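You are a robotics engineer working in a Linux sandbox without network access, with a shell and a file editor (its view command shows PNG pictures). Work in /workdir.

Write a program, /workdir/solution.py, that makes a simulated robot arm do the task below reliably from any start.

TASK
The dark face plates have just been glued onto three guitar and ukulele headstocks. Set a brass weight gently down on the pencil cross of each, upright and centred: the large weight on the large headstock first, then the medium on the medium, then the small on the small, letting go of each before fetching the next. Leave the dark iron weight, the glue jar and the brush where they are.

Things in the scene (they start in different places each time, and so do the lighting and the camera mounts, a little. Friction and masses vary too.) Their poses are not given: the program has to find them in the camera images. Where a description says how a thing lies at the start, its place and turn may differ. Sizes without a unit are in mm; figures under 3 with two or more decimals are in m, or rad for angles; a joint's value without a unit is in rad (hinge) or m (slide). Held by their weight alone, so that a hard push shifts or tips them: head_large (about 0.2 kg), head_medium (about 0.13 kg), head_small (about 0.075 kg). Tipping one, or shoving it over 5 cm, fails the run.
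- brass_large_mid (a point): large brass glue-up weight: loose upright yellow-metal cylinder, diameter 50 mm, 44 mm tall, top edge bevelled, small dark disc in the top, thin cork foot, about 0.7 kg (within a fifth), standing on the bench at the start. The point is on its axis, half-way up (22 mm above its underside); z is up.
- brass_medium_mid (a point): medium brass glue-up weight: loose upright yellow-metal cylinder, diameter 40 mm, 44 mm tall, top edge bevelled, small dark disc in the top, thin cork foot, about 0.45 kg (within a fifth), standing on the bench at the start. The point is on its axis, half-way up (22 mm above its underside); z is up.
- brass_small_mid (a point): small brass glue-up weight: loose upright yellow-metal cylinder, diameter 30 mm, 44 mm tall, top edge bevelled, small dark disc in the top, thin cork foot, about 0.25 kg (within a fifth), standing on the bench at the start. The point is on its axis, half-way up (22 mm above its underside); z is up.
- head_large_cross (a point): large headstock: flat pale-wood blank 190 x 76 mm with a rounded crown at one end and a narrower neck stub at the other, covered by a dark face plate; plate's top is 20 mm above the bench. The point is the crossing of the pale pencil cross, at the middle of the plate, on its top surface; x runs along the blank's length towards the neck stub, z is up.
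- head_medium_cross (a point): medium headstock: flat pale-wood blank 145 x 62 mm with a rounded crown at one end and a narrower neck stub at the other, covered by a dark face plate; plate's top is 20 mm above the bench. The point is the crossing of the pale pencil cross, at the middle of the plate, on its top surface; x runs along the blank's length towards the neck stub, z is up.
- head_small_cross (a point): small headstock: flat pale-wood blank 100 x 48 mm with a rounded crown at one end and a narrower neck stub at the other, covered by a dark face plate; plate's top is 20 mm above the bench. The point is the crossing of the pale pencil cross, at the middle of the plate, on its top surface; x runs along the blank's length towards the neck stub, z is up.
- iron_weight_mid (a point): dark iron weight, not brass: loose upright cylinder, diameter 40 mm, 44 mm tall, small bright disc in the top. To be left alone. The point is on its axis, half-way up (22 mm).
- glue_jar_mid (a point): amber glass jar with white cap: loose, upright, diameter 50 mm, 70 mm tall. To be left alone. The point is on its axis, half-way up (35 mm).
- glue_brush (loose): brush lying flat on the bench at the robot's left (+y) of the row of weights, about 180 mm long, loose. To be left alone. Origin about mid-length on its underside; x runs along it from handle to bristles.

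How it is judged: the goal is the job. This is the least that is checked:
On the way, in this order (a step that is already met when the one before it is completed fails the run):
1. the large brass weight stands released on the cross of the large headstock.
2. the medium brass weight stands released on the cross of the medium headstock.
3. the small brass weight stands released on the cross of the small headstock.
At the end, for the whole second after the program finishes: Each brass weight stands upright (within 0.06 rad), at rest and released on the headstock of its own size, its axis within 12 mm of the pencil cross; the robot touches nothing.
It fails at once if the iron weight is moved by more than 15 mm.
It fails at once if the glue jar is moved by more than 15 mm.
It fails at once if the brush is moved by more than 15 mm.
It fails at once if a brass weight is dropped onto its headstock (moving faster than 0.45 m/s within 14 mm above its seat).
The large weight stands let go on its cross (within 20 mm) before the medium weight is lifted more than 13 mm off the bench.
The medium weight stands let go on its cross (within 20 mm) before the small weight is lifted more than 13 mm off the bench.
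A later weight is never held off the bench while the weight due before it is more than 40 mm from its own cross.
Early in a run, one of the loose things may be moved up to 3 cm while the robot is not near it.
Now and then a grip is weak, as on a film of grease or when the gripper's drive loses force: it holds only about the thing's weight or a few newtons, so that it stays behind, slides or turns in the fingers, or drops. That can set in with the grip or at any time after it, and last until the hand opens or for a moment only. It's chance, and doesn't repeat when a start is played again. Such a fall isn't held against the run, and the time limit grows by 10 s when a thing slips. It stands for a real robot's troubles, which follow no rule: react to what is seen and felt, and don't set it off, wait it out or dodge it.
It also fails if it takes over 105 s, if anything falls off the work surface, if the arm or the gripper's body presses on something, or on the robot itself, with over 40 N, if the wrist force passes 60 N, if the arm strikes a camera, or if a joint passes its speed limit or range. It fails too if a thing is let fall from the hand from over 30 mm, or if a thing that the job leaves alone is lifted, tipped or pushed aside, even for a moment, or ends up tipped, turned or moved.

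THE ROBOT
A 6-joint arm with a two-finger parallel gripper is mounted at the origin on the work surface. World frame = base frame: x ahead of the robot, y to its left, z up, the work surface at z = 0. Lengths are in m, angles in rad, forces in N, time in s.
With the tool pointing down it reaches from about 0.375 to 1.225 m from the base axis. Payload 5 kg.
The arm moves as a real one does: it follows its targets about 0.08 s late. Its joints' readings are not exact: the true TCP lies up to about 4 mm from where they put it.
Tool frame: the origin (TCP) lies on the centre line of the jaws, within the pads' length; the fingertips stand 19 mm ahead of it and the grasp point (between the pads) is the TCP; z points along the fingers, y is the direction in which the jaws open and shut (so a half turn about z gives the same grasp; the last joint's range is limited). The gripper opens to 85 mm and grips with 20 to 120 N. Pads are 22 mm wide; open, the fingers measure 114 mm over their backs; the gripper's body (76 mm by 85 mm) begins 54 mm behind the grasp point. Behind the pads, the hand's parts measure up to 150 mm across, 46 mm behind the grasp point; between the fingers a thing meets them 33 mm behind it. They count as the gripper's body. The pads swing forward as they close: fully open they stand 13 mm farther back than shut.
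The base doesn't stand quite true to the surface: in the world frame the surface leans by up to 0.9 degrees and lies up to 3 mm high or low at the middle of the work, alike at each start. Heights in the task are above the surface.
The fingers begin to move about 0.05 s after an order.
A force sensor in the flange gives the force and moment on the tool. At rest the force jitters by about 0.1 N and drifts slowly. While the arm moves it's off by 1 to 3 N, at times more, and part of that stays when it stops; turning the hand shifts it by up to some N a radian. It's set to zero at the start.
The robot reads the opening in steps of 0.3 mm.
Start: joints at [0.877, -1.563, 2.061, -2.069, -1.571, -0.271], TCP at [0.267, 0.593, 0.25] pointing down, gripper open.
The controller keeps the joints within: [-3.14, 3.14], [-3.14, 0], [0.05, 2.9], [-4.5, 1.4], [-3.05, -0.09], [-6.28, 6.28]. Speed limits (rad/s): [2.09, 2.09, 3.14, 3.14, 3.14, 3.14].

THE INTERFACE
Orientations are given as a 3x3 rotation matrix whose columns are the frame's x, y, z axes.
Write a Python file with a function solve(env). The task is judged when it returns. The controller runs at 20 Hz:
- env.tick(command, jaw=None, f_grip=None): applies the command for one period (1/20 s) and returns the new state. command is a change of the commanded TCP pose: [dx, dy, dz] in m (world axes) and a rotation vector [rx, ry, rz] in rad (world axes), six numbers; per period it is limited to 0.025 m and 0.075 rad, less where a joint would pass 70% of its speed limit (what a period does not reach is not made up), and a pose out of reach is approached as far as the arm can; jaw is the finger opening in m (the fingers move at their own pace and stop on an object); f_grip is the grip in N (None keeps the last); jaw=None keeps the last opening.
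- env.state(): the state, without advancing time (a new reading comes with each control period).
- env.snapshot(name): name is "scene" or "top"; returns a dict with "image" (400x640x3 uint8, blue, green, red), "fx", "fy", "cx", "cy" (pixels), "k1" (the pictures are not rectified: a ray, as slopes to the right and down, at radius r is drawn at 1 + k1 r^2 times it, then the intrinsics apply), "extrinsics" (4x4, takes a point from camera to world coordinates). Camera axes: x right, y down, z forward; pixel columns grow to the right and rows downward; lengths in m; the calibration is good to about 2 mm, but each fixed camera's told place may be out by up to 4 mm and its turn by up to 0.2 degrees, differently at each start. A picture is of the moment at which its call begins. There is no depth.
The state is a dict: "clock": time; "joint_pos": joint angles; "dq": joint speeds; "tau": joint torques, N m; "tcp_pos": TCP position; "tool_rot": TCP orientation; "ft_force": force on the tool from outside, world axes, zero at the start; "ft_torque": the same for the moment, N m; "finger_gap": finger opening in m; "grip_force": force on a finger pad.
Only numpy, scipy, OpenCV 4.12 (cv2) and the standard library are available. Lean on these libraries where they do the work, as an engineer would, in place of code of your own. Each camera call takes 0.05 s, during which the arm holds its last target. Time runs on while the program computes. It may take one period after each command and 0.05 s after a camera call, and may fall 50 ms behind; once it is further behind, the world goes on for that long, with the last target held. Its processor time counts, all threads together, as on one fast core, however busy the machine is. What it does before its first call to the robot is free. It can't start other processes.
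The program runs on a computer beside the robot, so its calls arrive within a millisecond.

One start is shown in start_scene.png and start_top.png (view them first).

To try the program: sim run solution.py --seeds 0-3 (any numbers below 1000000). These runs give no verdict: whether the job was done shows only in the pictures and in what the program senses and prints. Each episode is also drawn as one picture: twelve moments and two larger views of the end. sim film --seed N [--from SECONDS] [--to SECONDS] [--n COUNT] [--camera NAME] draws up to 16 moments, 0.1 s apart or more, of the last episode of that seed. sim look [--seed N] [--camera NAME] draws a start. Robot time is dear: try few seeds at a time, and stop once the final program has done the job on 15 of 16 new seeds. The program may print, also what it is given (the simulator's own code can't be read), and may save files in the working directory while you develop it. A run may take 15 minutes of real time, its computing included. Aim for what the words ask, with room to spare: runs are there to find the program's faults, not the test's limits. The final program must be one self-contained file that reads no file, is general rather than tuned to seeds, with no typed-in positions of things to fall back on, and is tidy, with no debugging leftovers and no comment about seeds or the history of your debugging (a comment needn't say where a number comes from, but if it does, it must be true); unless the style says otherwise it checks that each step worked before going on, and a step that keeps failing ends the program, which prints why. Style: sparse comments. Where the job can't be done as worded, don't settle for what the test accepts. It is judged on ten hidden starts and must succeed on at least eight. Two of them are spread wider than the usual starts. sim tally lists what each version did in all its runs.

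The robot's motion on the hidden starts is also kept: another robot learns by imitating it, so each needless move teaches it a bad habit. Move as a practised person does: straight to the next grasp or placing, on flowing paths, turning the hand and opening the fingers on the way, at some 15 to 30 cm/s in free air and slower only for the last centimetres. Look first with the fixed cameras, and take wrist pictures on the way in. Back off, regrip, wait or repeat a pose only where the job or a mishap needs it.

View /workdir/start_scene.png

View /workdir/start_top.png

```bash
cd /workdir; ls -la; sim --help; sim run --help; sim look --help; sim film --help; nproc; python3 -V
```

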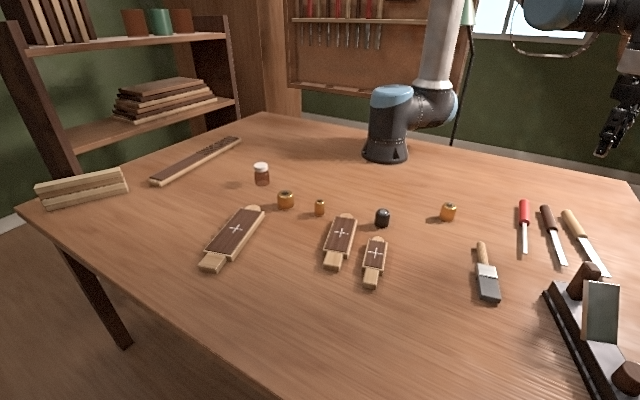

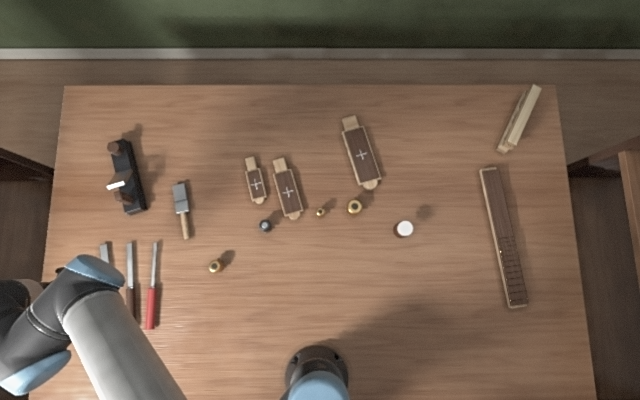

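```text
total 688
drwxr-xr-x  3 agent agent   4096 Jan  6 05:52 .
drwxr-xr-x 23 root  root    4096 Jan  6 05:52 ..
drwxr-xr-x  2 agent agent   4096 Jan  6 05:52 pics
-rw-r--r--  1 agent agent 369722 Jan  1  1970 start_scene.png
-rw-r--r--  1 agent agent 317670 Jan  1  1970 start_top.png
usage: sim [-h] {run,look,film,tally} ...

positional arguments:
  {run,look,film,tally}

options:
  -h, --help            show this help message and exit
usage: sim run [-h] [--seeds SEEDS] [--film] program

positional arguments:
  program

options:
  -h, --help     show this help message and exit
  --seeds SEEDS
  --film
usage: sim look [-h] [--seed SEED] [--camera CAMERA]

options:
  -h, --help       show this help message and exit
  --seed SEED
  --camera CAMERA
usage: sim film [-h] [--seed SEED] [--from START] [--to STOP] [--n N]
                [--camera CAMERA]

options:
  -h, --help       show this help message and exit
  --seed SEED
  --from START
  --to STOP
  --n N
  --camera CAMERA
4
Python 3.13.15
```

```bash
cd /workdir; mkdir -p data; cat > cap.py <<'E'
import pickle, time, os
def solve(env):
    s=env.state()
    d={'state':s}
    for n in ('top','scene'):
        d[n]=env.snapshot(n)
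    print(s, [k for k in dir(env) if not k.startswith('_')])
    for n in ('top','scene'): print({k:v for k,v in d[n].items() if k!='image'})
    pickle.dump(d,open('data/cap_%d.pkl'%time.time_ns(),'wb'))
E
time sim run cap.py --seeds 0-1; ls data pics
```

```text
seed 0: ran (1.4 s)
  peaks (forces smoothed over 0.04 s; joint_speed as a share of its limit): {'wrist_N': 0.03, 'joint_speed': 0.0}
  printed:
    {'clock': 0.0, 'joint_pos': array([ 0.87699337, -1.56330346,  2.06121254, -2.06879759, -1.57079886,
           -0.27101711]), 'dq': array([ 0.00074145, -0.0003495 , -0.00167737, -0.00017686, -0.00109749,
           -0.00013358]), 'tau': array([ 1.18254721e-01, -4.18119853e+01, -4.15468310e+01, -4.13008683e+00,
            2.36169125e-02,  6.87909509e-03]), 'tcp_pos': array([0.26671616, 0.59276991, 0.25034023]), 'tool_rot': array([[ 4.10302593e-01,  9.11949439e-01,  6.08965301e-05],
           [ 9.11949436e-01, -4.10302596e-01,  6.92558525e-05],
           [ 8.81438402e-05,  2.71187005e-05, -9.99999996e-01]]), 'ft_force': array([0., 0., 0.]), 'ft_torque': array([-8.75871274e-05, -1.23237886e-03,  7.45478791e-04]), 'grip_force': 0.0, 'finger_gap': 0.08539999999999999} ['PlanningError', 'snapshot', 'state', 'tick']
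    {'fx': 367.855351524013, 'fy': 367.855351524013, 'cx': 317.8484432684865, 'cy': 203.8658978699256, 'k1': -0.006022523534359009, 'extrinsics': array([[-0.00588531, -0.98259771,  0.18565319,  0.30359346],
           [-0.9999059 ,  0.00348187, -0.01326921,  0.00796087],
           [ 0.01239188, -0.18571381, -0.98252574,  1.17701339],
           [ 0.        ,  0.        ,  0.        ,  1.        ]])}
    {'fx': 295.8780515576346, 'fy': 295.8780515576346, 'cx': 320.84238718624977, 'cy': 197.8928578484247, 'k1': -0.03539804198528975, 'extrinsics': array([[-0.47386633,  0.50748725, -0.71965784,  1.0994435 ],
           [ 0.88059012,  0.269905  , -0.38950268,  0.33003255],
           [-0.00342839, -0.81829578, -0.57478714,  0.52205947],
           [ 0.        ,  0.        ,  0.        ,  1.        ]])}
seed 1: ran (1.4 s)
  peaks (forces smoothed over 0.04 s; joint_speed as a share of its limit): {'wrist_N': 0.03, 'joint_speed': 0.0}
  printed:
    {'clock': 0.0, 'joint_pos': array([ 0.87700136, -1.56329614,  2.0612014 , -2.06880555, -1.5707966 ,
           -0.27099597]), 'dq': array([-0.00023787,  0.00034085, -0.0014685 ,  0.0003536 ,  0.00162767,
            0.00110211]), 'tau': array([ 1.21989081e-01, -4.18345669e+01, -4.15383079e+01, -4.12752944e+00,
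            4.26463804e-02,  1.60272560e-02]), 'tcp_pos': array([0.26671653, 0.59277914, 0.25034353]), 'tool_rot': array([[ 4.10314579e-01,  9.11944045e-01,  6.66895647e-05],
           [ 9.11944042e-01, -4.10314584e-01,  7.97517896e-05],
           [ 1.00092871e-04,  2.80938292e-05, -9.99999995e-01]]), 'ft_force': array([0., 0., 0.]), 'ft_torque': array([0.01428397, 0.0095221 , 0.00538236]), 'grip_force': 0.0, 'finger_gap': 0.08539999999999999} ['PlanningError', 'snapshot', 'state', 'tick']
    {'fx': 367.855351524013, 'fy': 367.855351524013, 'cx': 317.8484432684865, 'cy': 203.8658978699256, 'k1': -0.006022523534359009, 'extrinsics': array([[-0.01989171, -0.98086785,  0.19365584,  0.28852428],
           [-0.99977639,  0.01812423, -0.01089448,  0.0180161 ],
           [ 0.00717618, -0.19382925, -0.98100903,  1.19953175],
           [ 0.        ,  0.        ,  0.        ,  1.        ]])}
    {'fx': 295.8780515576346, 'fy': 295.8780515576346, 'cx': 320.84238718624977, 'cy': 197.8928578484247, 'k1': -0.03539804198528975, 'extrinsics': array([[-0.43456736,  0.50074845, -0.74860016,  1.10143077],
           [ 0.90063358,  0.23864426, -0.3631915 ,  0.30765217],
           [-0.00321845, -0.83204562, -0.55469788,  0.48583701],
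           [ 0.        ,  0.        ,  0.        ,  1.        ]])}
2 run
data:
cap_1799214778480054245.pkl
cap_1799214778628492999.pkl

pics:

real	0m4.953s
user	0m0.040s
sys	0m0.017s
```

```bash
cd /workdir; rm data/*; cat > cap.py <<'E'
import pickle, time
def solve(env):
    d={'state':env.state()}
    for n in ('top','scene'):
        d[n]=env.snapshot(n)
    d['top2']=env.snapshot('top')
    pickle.dump(d,open('data/cap_%d.pkl'%time.time_ns(),'wb'))
E
for i in $(seq 0 23); do sim run cap.py --seeds $i >/dev/null; mv data/cap_* data/s$i.pkl; done; ls data pics
cat > mont.py <<'E'
import pickle,cv2,numpy as np
for cam in ('top','scene'):
  for k in range(2):
    ims=[pickle.load(open(f'data/s{i}.pkl','rb'))[cam]['image'] for i in range(k*12,k*12+12)]
    cv2.imwrite(f'pics/m_{cam}{k}.png',np.vstack([np.hstack(ims[r*3:r*3+3]) for r in range(4)]))
E
python3 mont.py
```

View /workdir/pics/m_top0.png

View /workdir/pics/m_scene0.png

```text
data:
s0.pkl
s1.pkl
s10.pkl
s11.pkl
s12.pkl
s13.pkl
s14.pkl
s15.pkl
s16.pkl
s17.pkl
s18.pkl
s19.pkl
s2.pkl
s20.pkl
s21.pkl
s22.pkl
s23.pkl
s3.pkl
s4.pkl
s5.pkl
s6.pkl
s7.pkl
s8.pkl
s9.pkl

pics:
```

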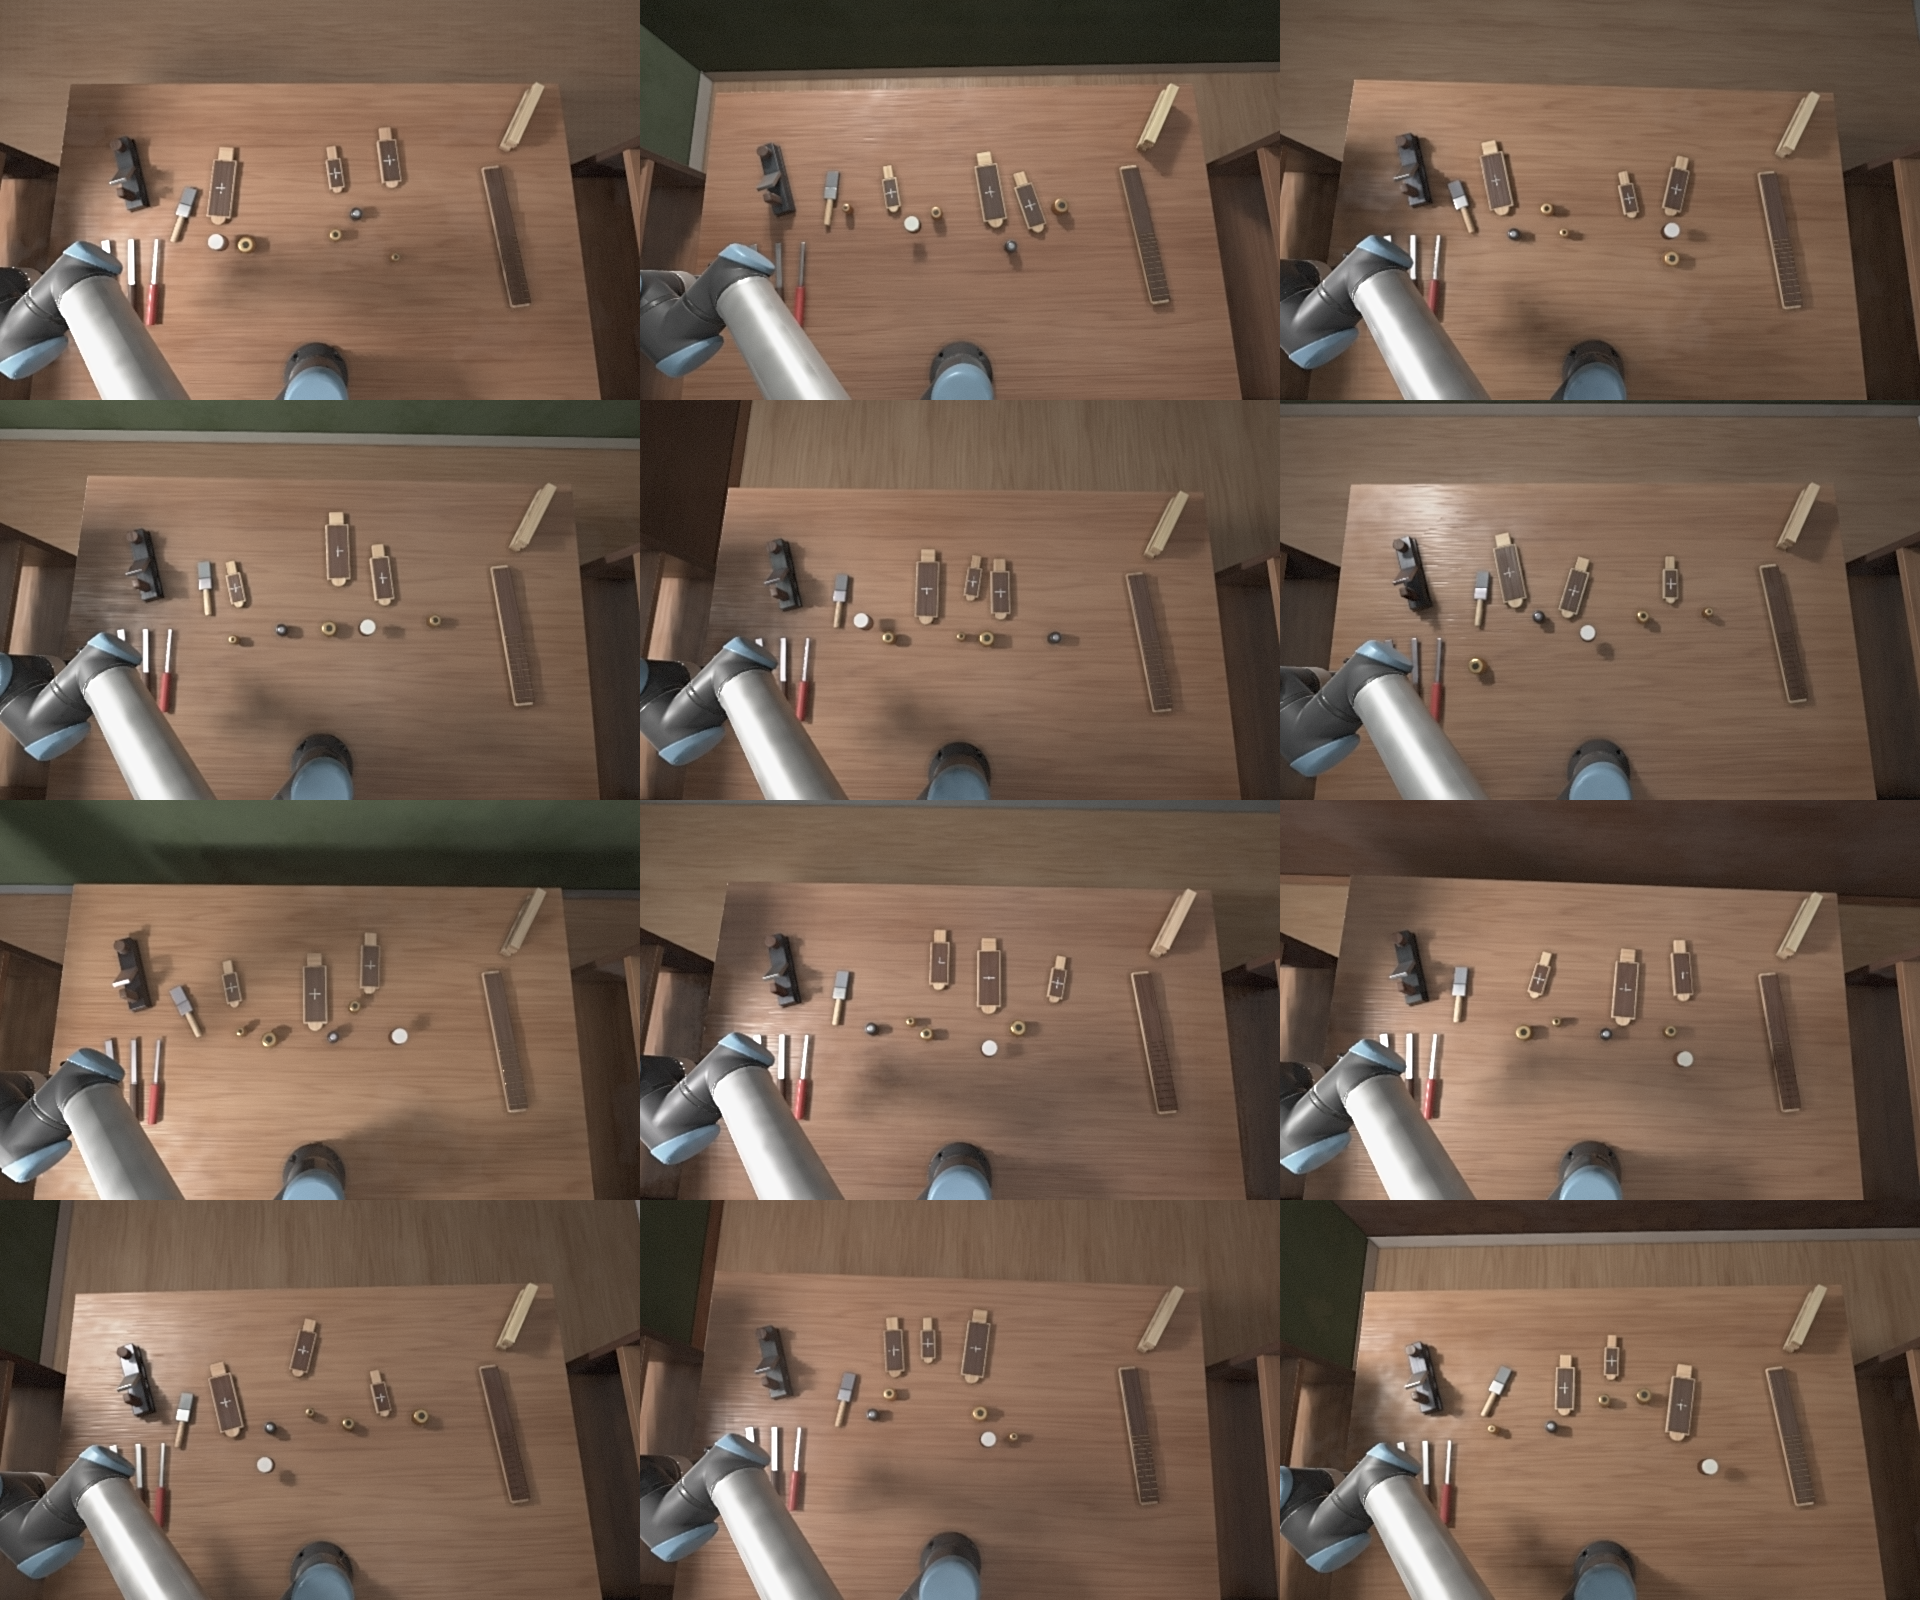

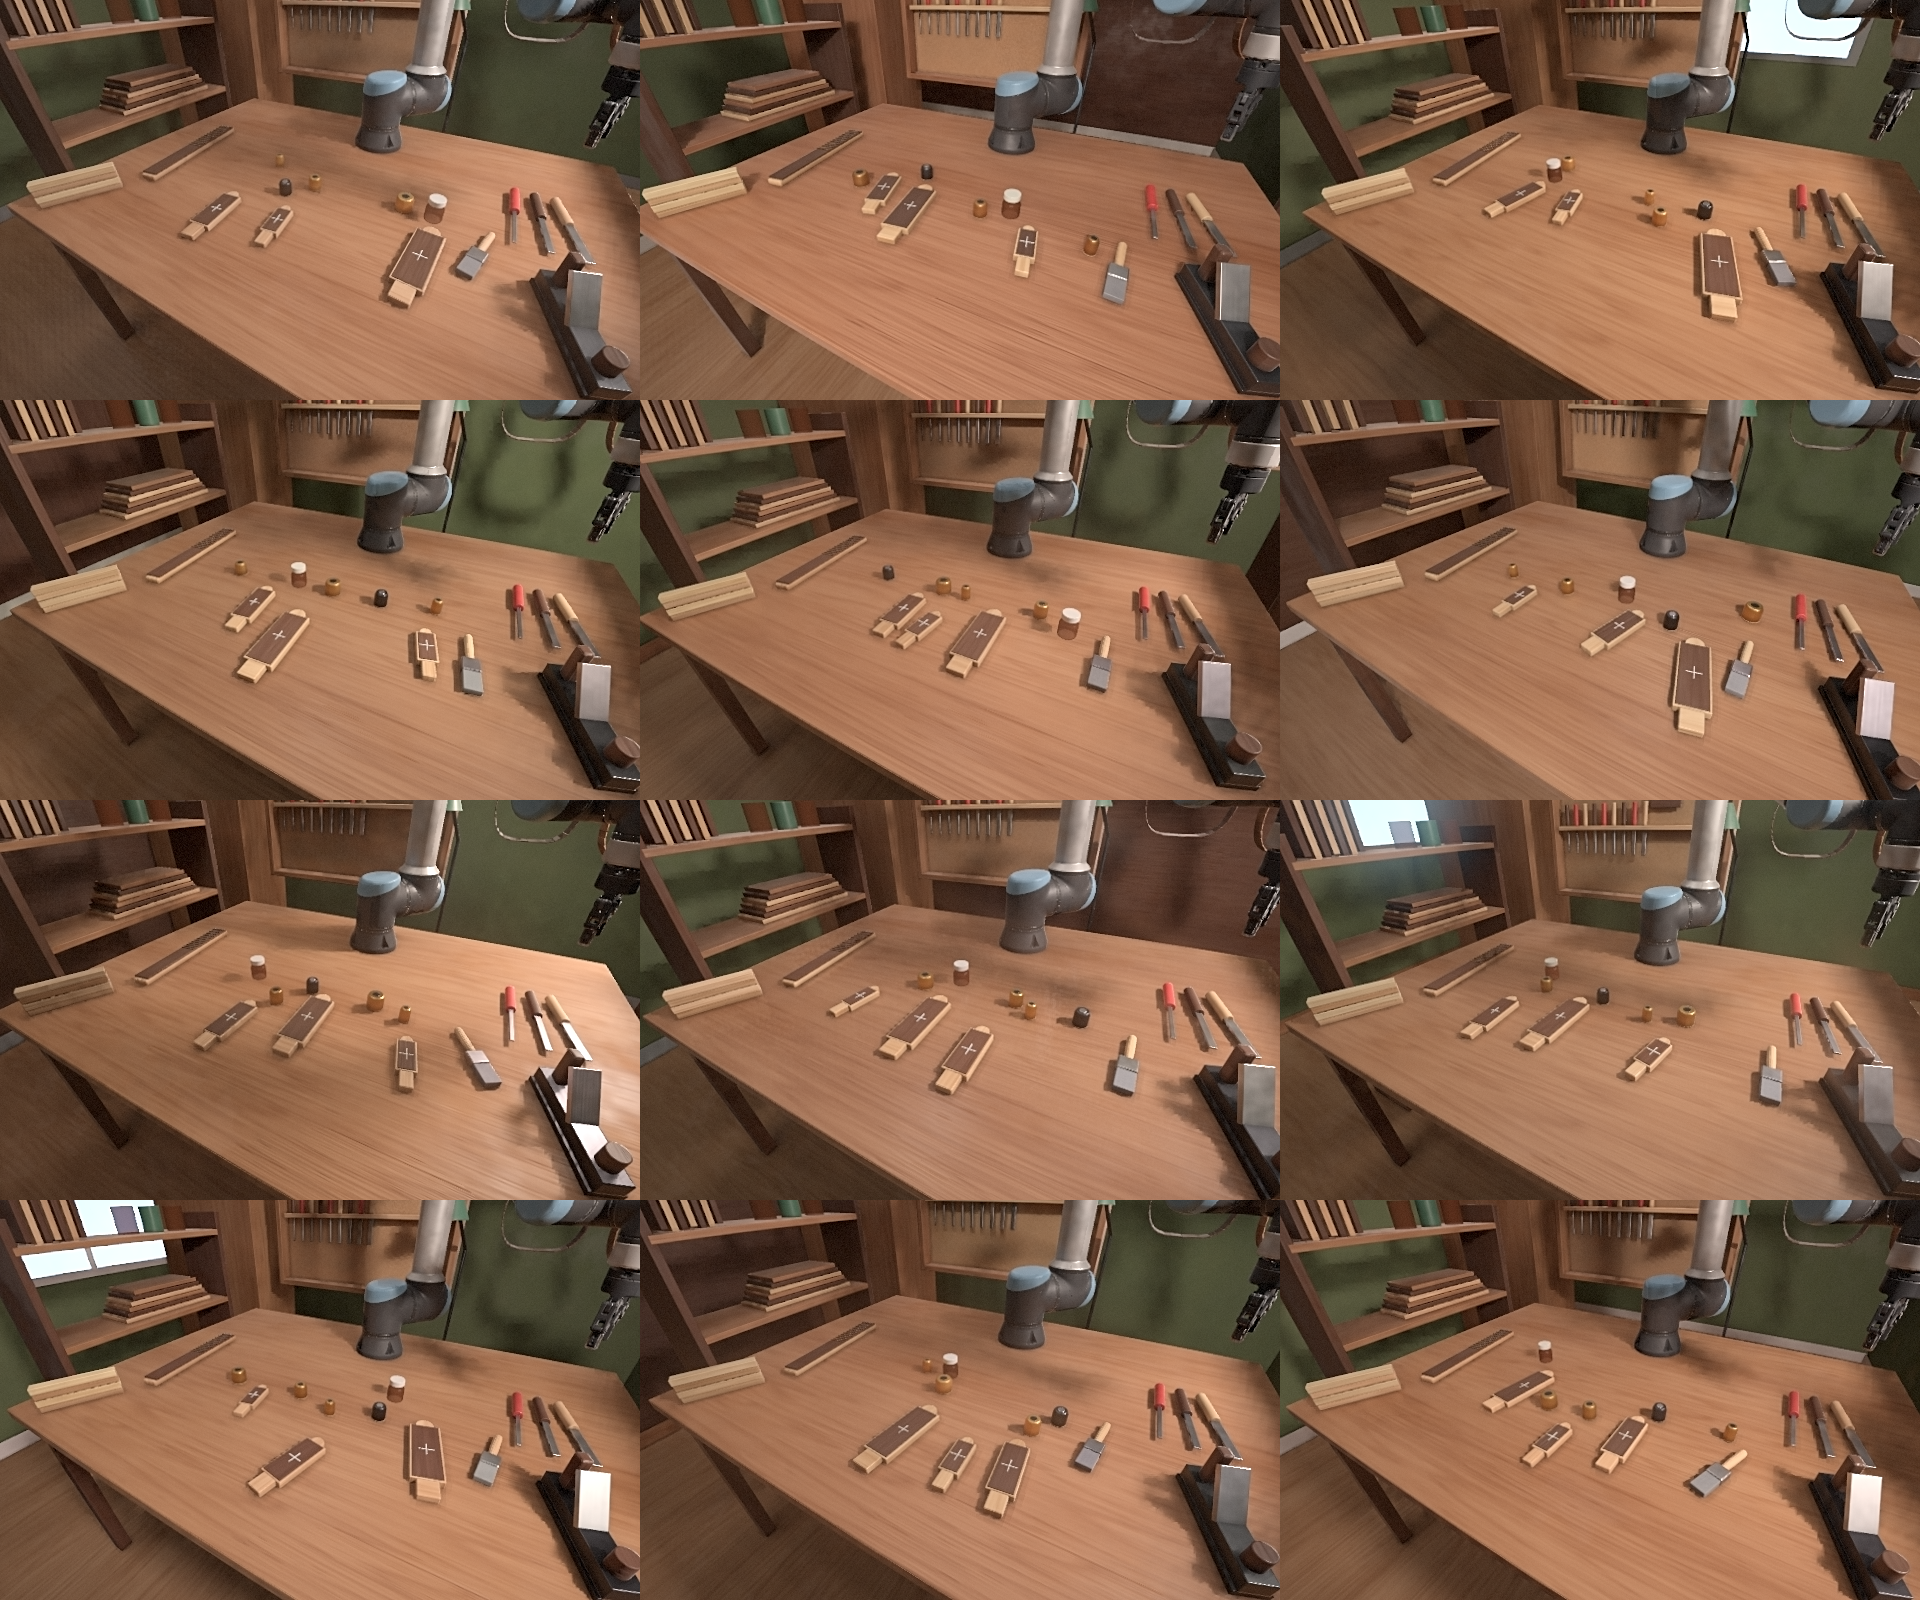

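```bash
cd /workdir; cat > z.py <<'E'
import pickle,cv2,numpy as np
ims=[]
for i in (0,6,7,8):
    d=pickle.load(open(f'data/s{i}.pkl','rb'))
    ims.append(np.hstack([cv2.resize(d['top']['image'][120:280,170:440],None,fx=3.5,fy=3.5,interpolation=cv2.INTER_CUBIC)[:500],cv2.resize(d['scene']['image'][140:300,190:460],None,fx=3.5,fy=3.5,interpolation=cv2.INTER_CUBIC)[:500]]))
    print(np.std(d['top']['image'].astype(float)-d['top2']['image']))
cv2.imwrite('pics/z.png',np.vstack(ims))
E
python3 z.py
```

View /workdir/pics/z.png

View /workdir/pics/m_top1.png

```text
2.2814728794693493
2.480840969107344
2.274740007273963
2.488049165060717
```

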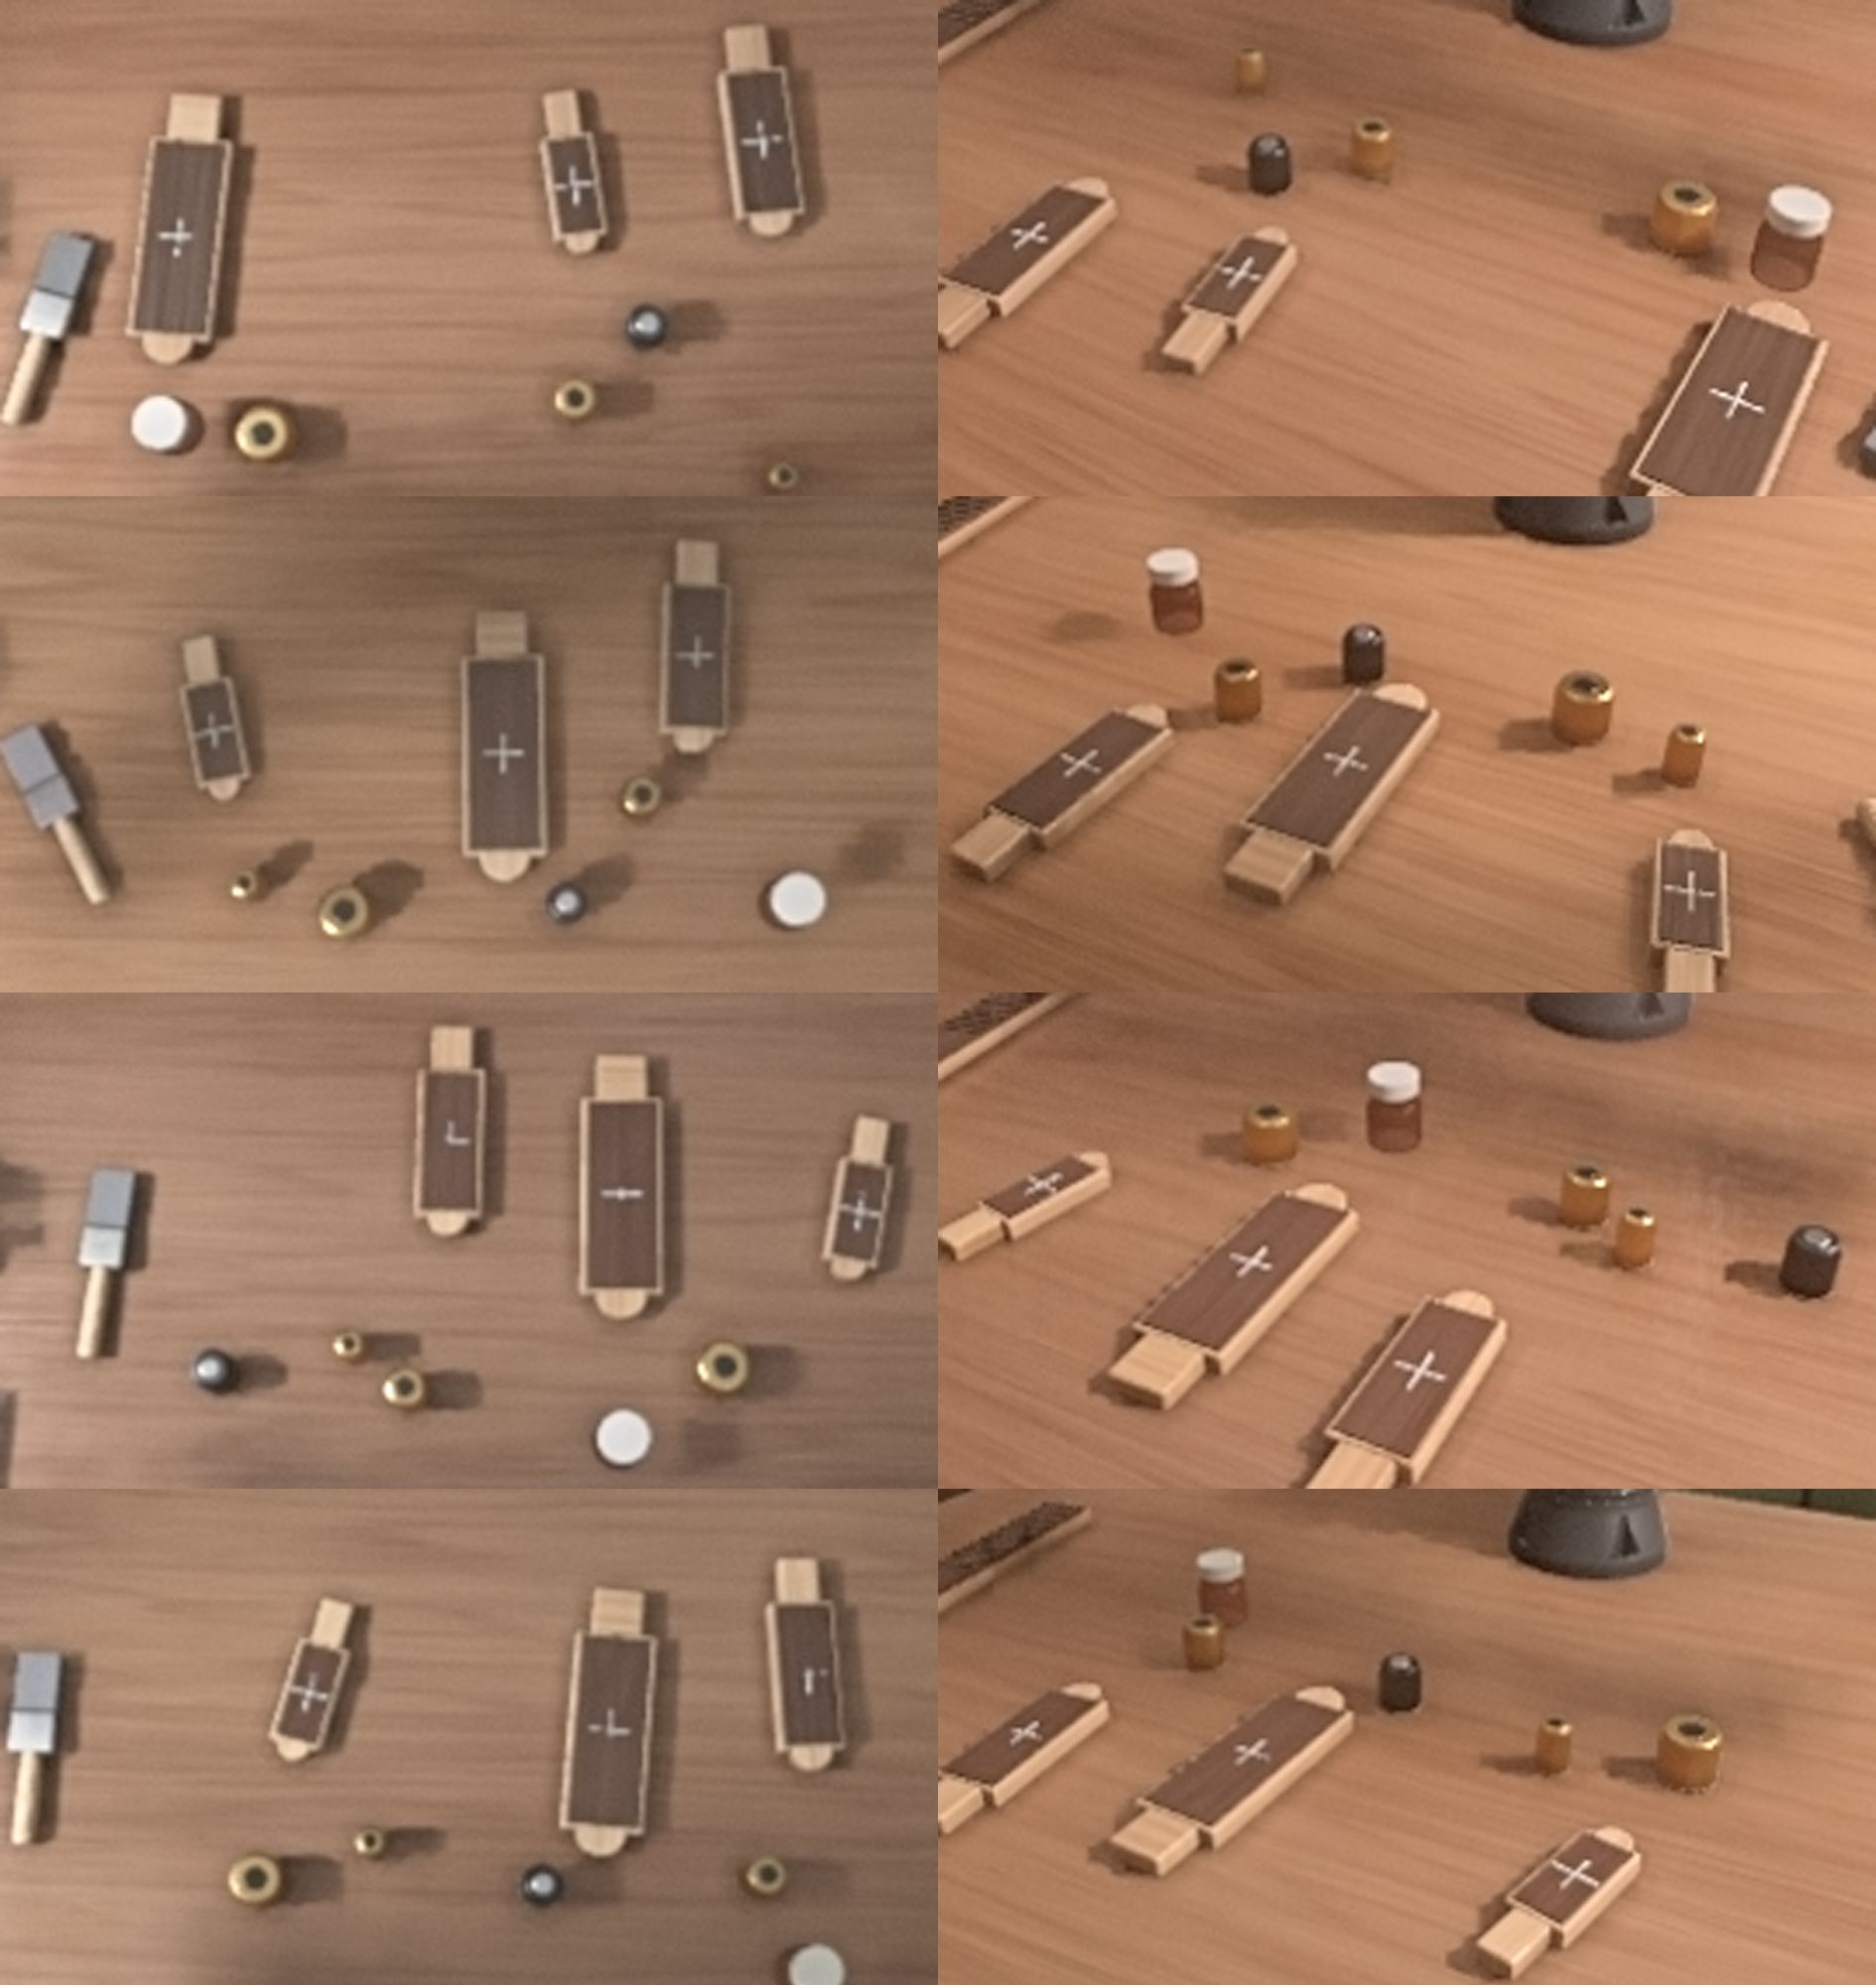

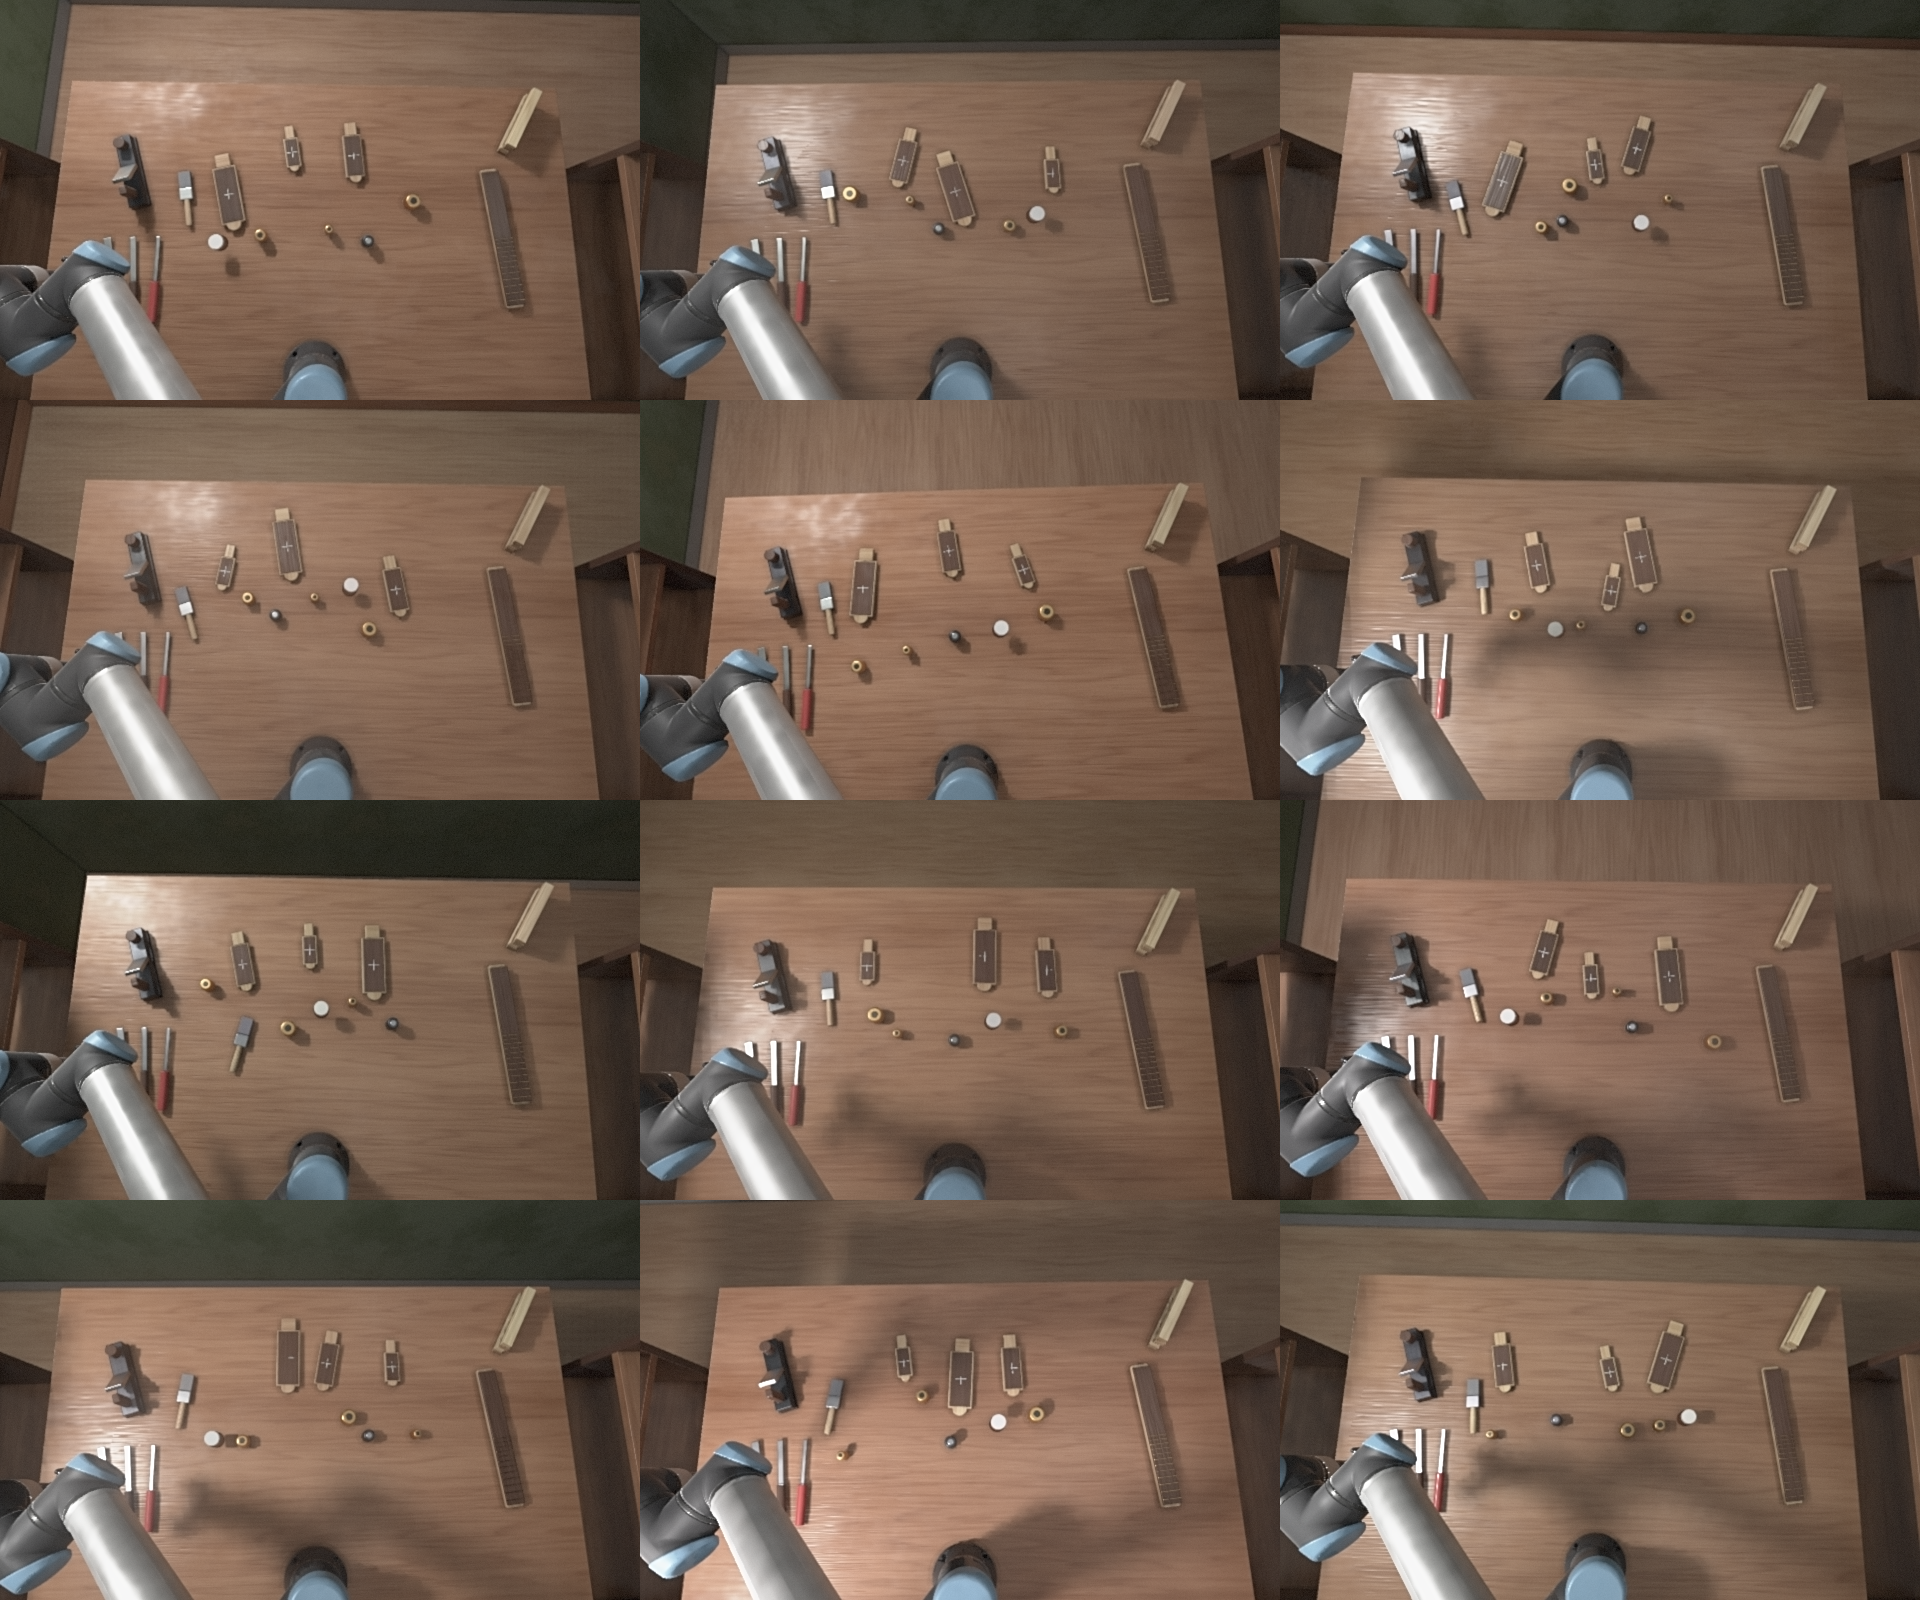

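```bash
cd /workdir; cat > z.py <<'E'
import pickle,cv2,numpy as np
rows=[]
for i in (0,14,17,20):
  d=pickle.load(open(f'data/s{i}.pkl','rb'))
  for cam,sl in (('top',np.s_[130:270,170:440]),('scene',np.s_[140:280,200:470])):
    im=d[cam]['image'][sl]; L=np.log(im.astype(np.float32)+8); b,g,r=L[...,0],L[...,1],L[...,2]
    def n(a,s): return cv2.cvtColor(np.clip(128+(a-np.median(a))*s,0,255).astype(np.uint8),cv2.COLOR_GRAY2BGR)
    rows.append(cv2.resize(np.hstack([im,n(g-b,300),n(r-g,500),n(2*g-b-r,400)]),None,fx=1.75,fy=1.75,interpolation=cv2.INTER_CUBIC))
cv2.imwrite('pics/z.png',np.vstack(rows))
E
python3 z.py
```

View /workdir/pics/z.png

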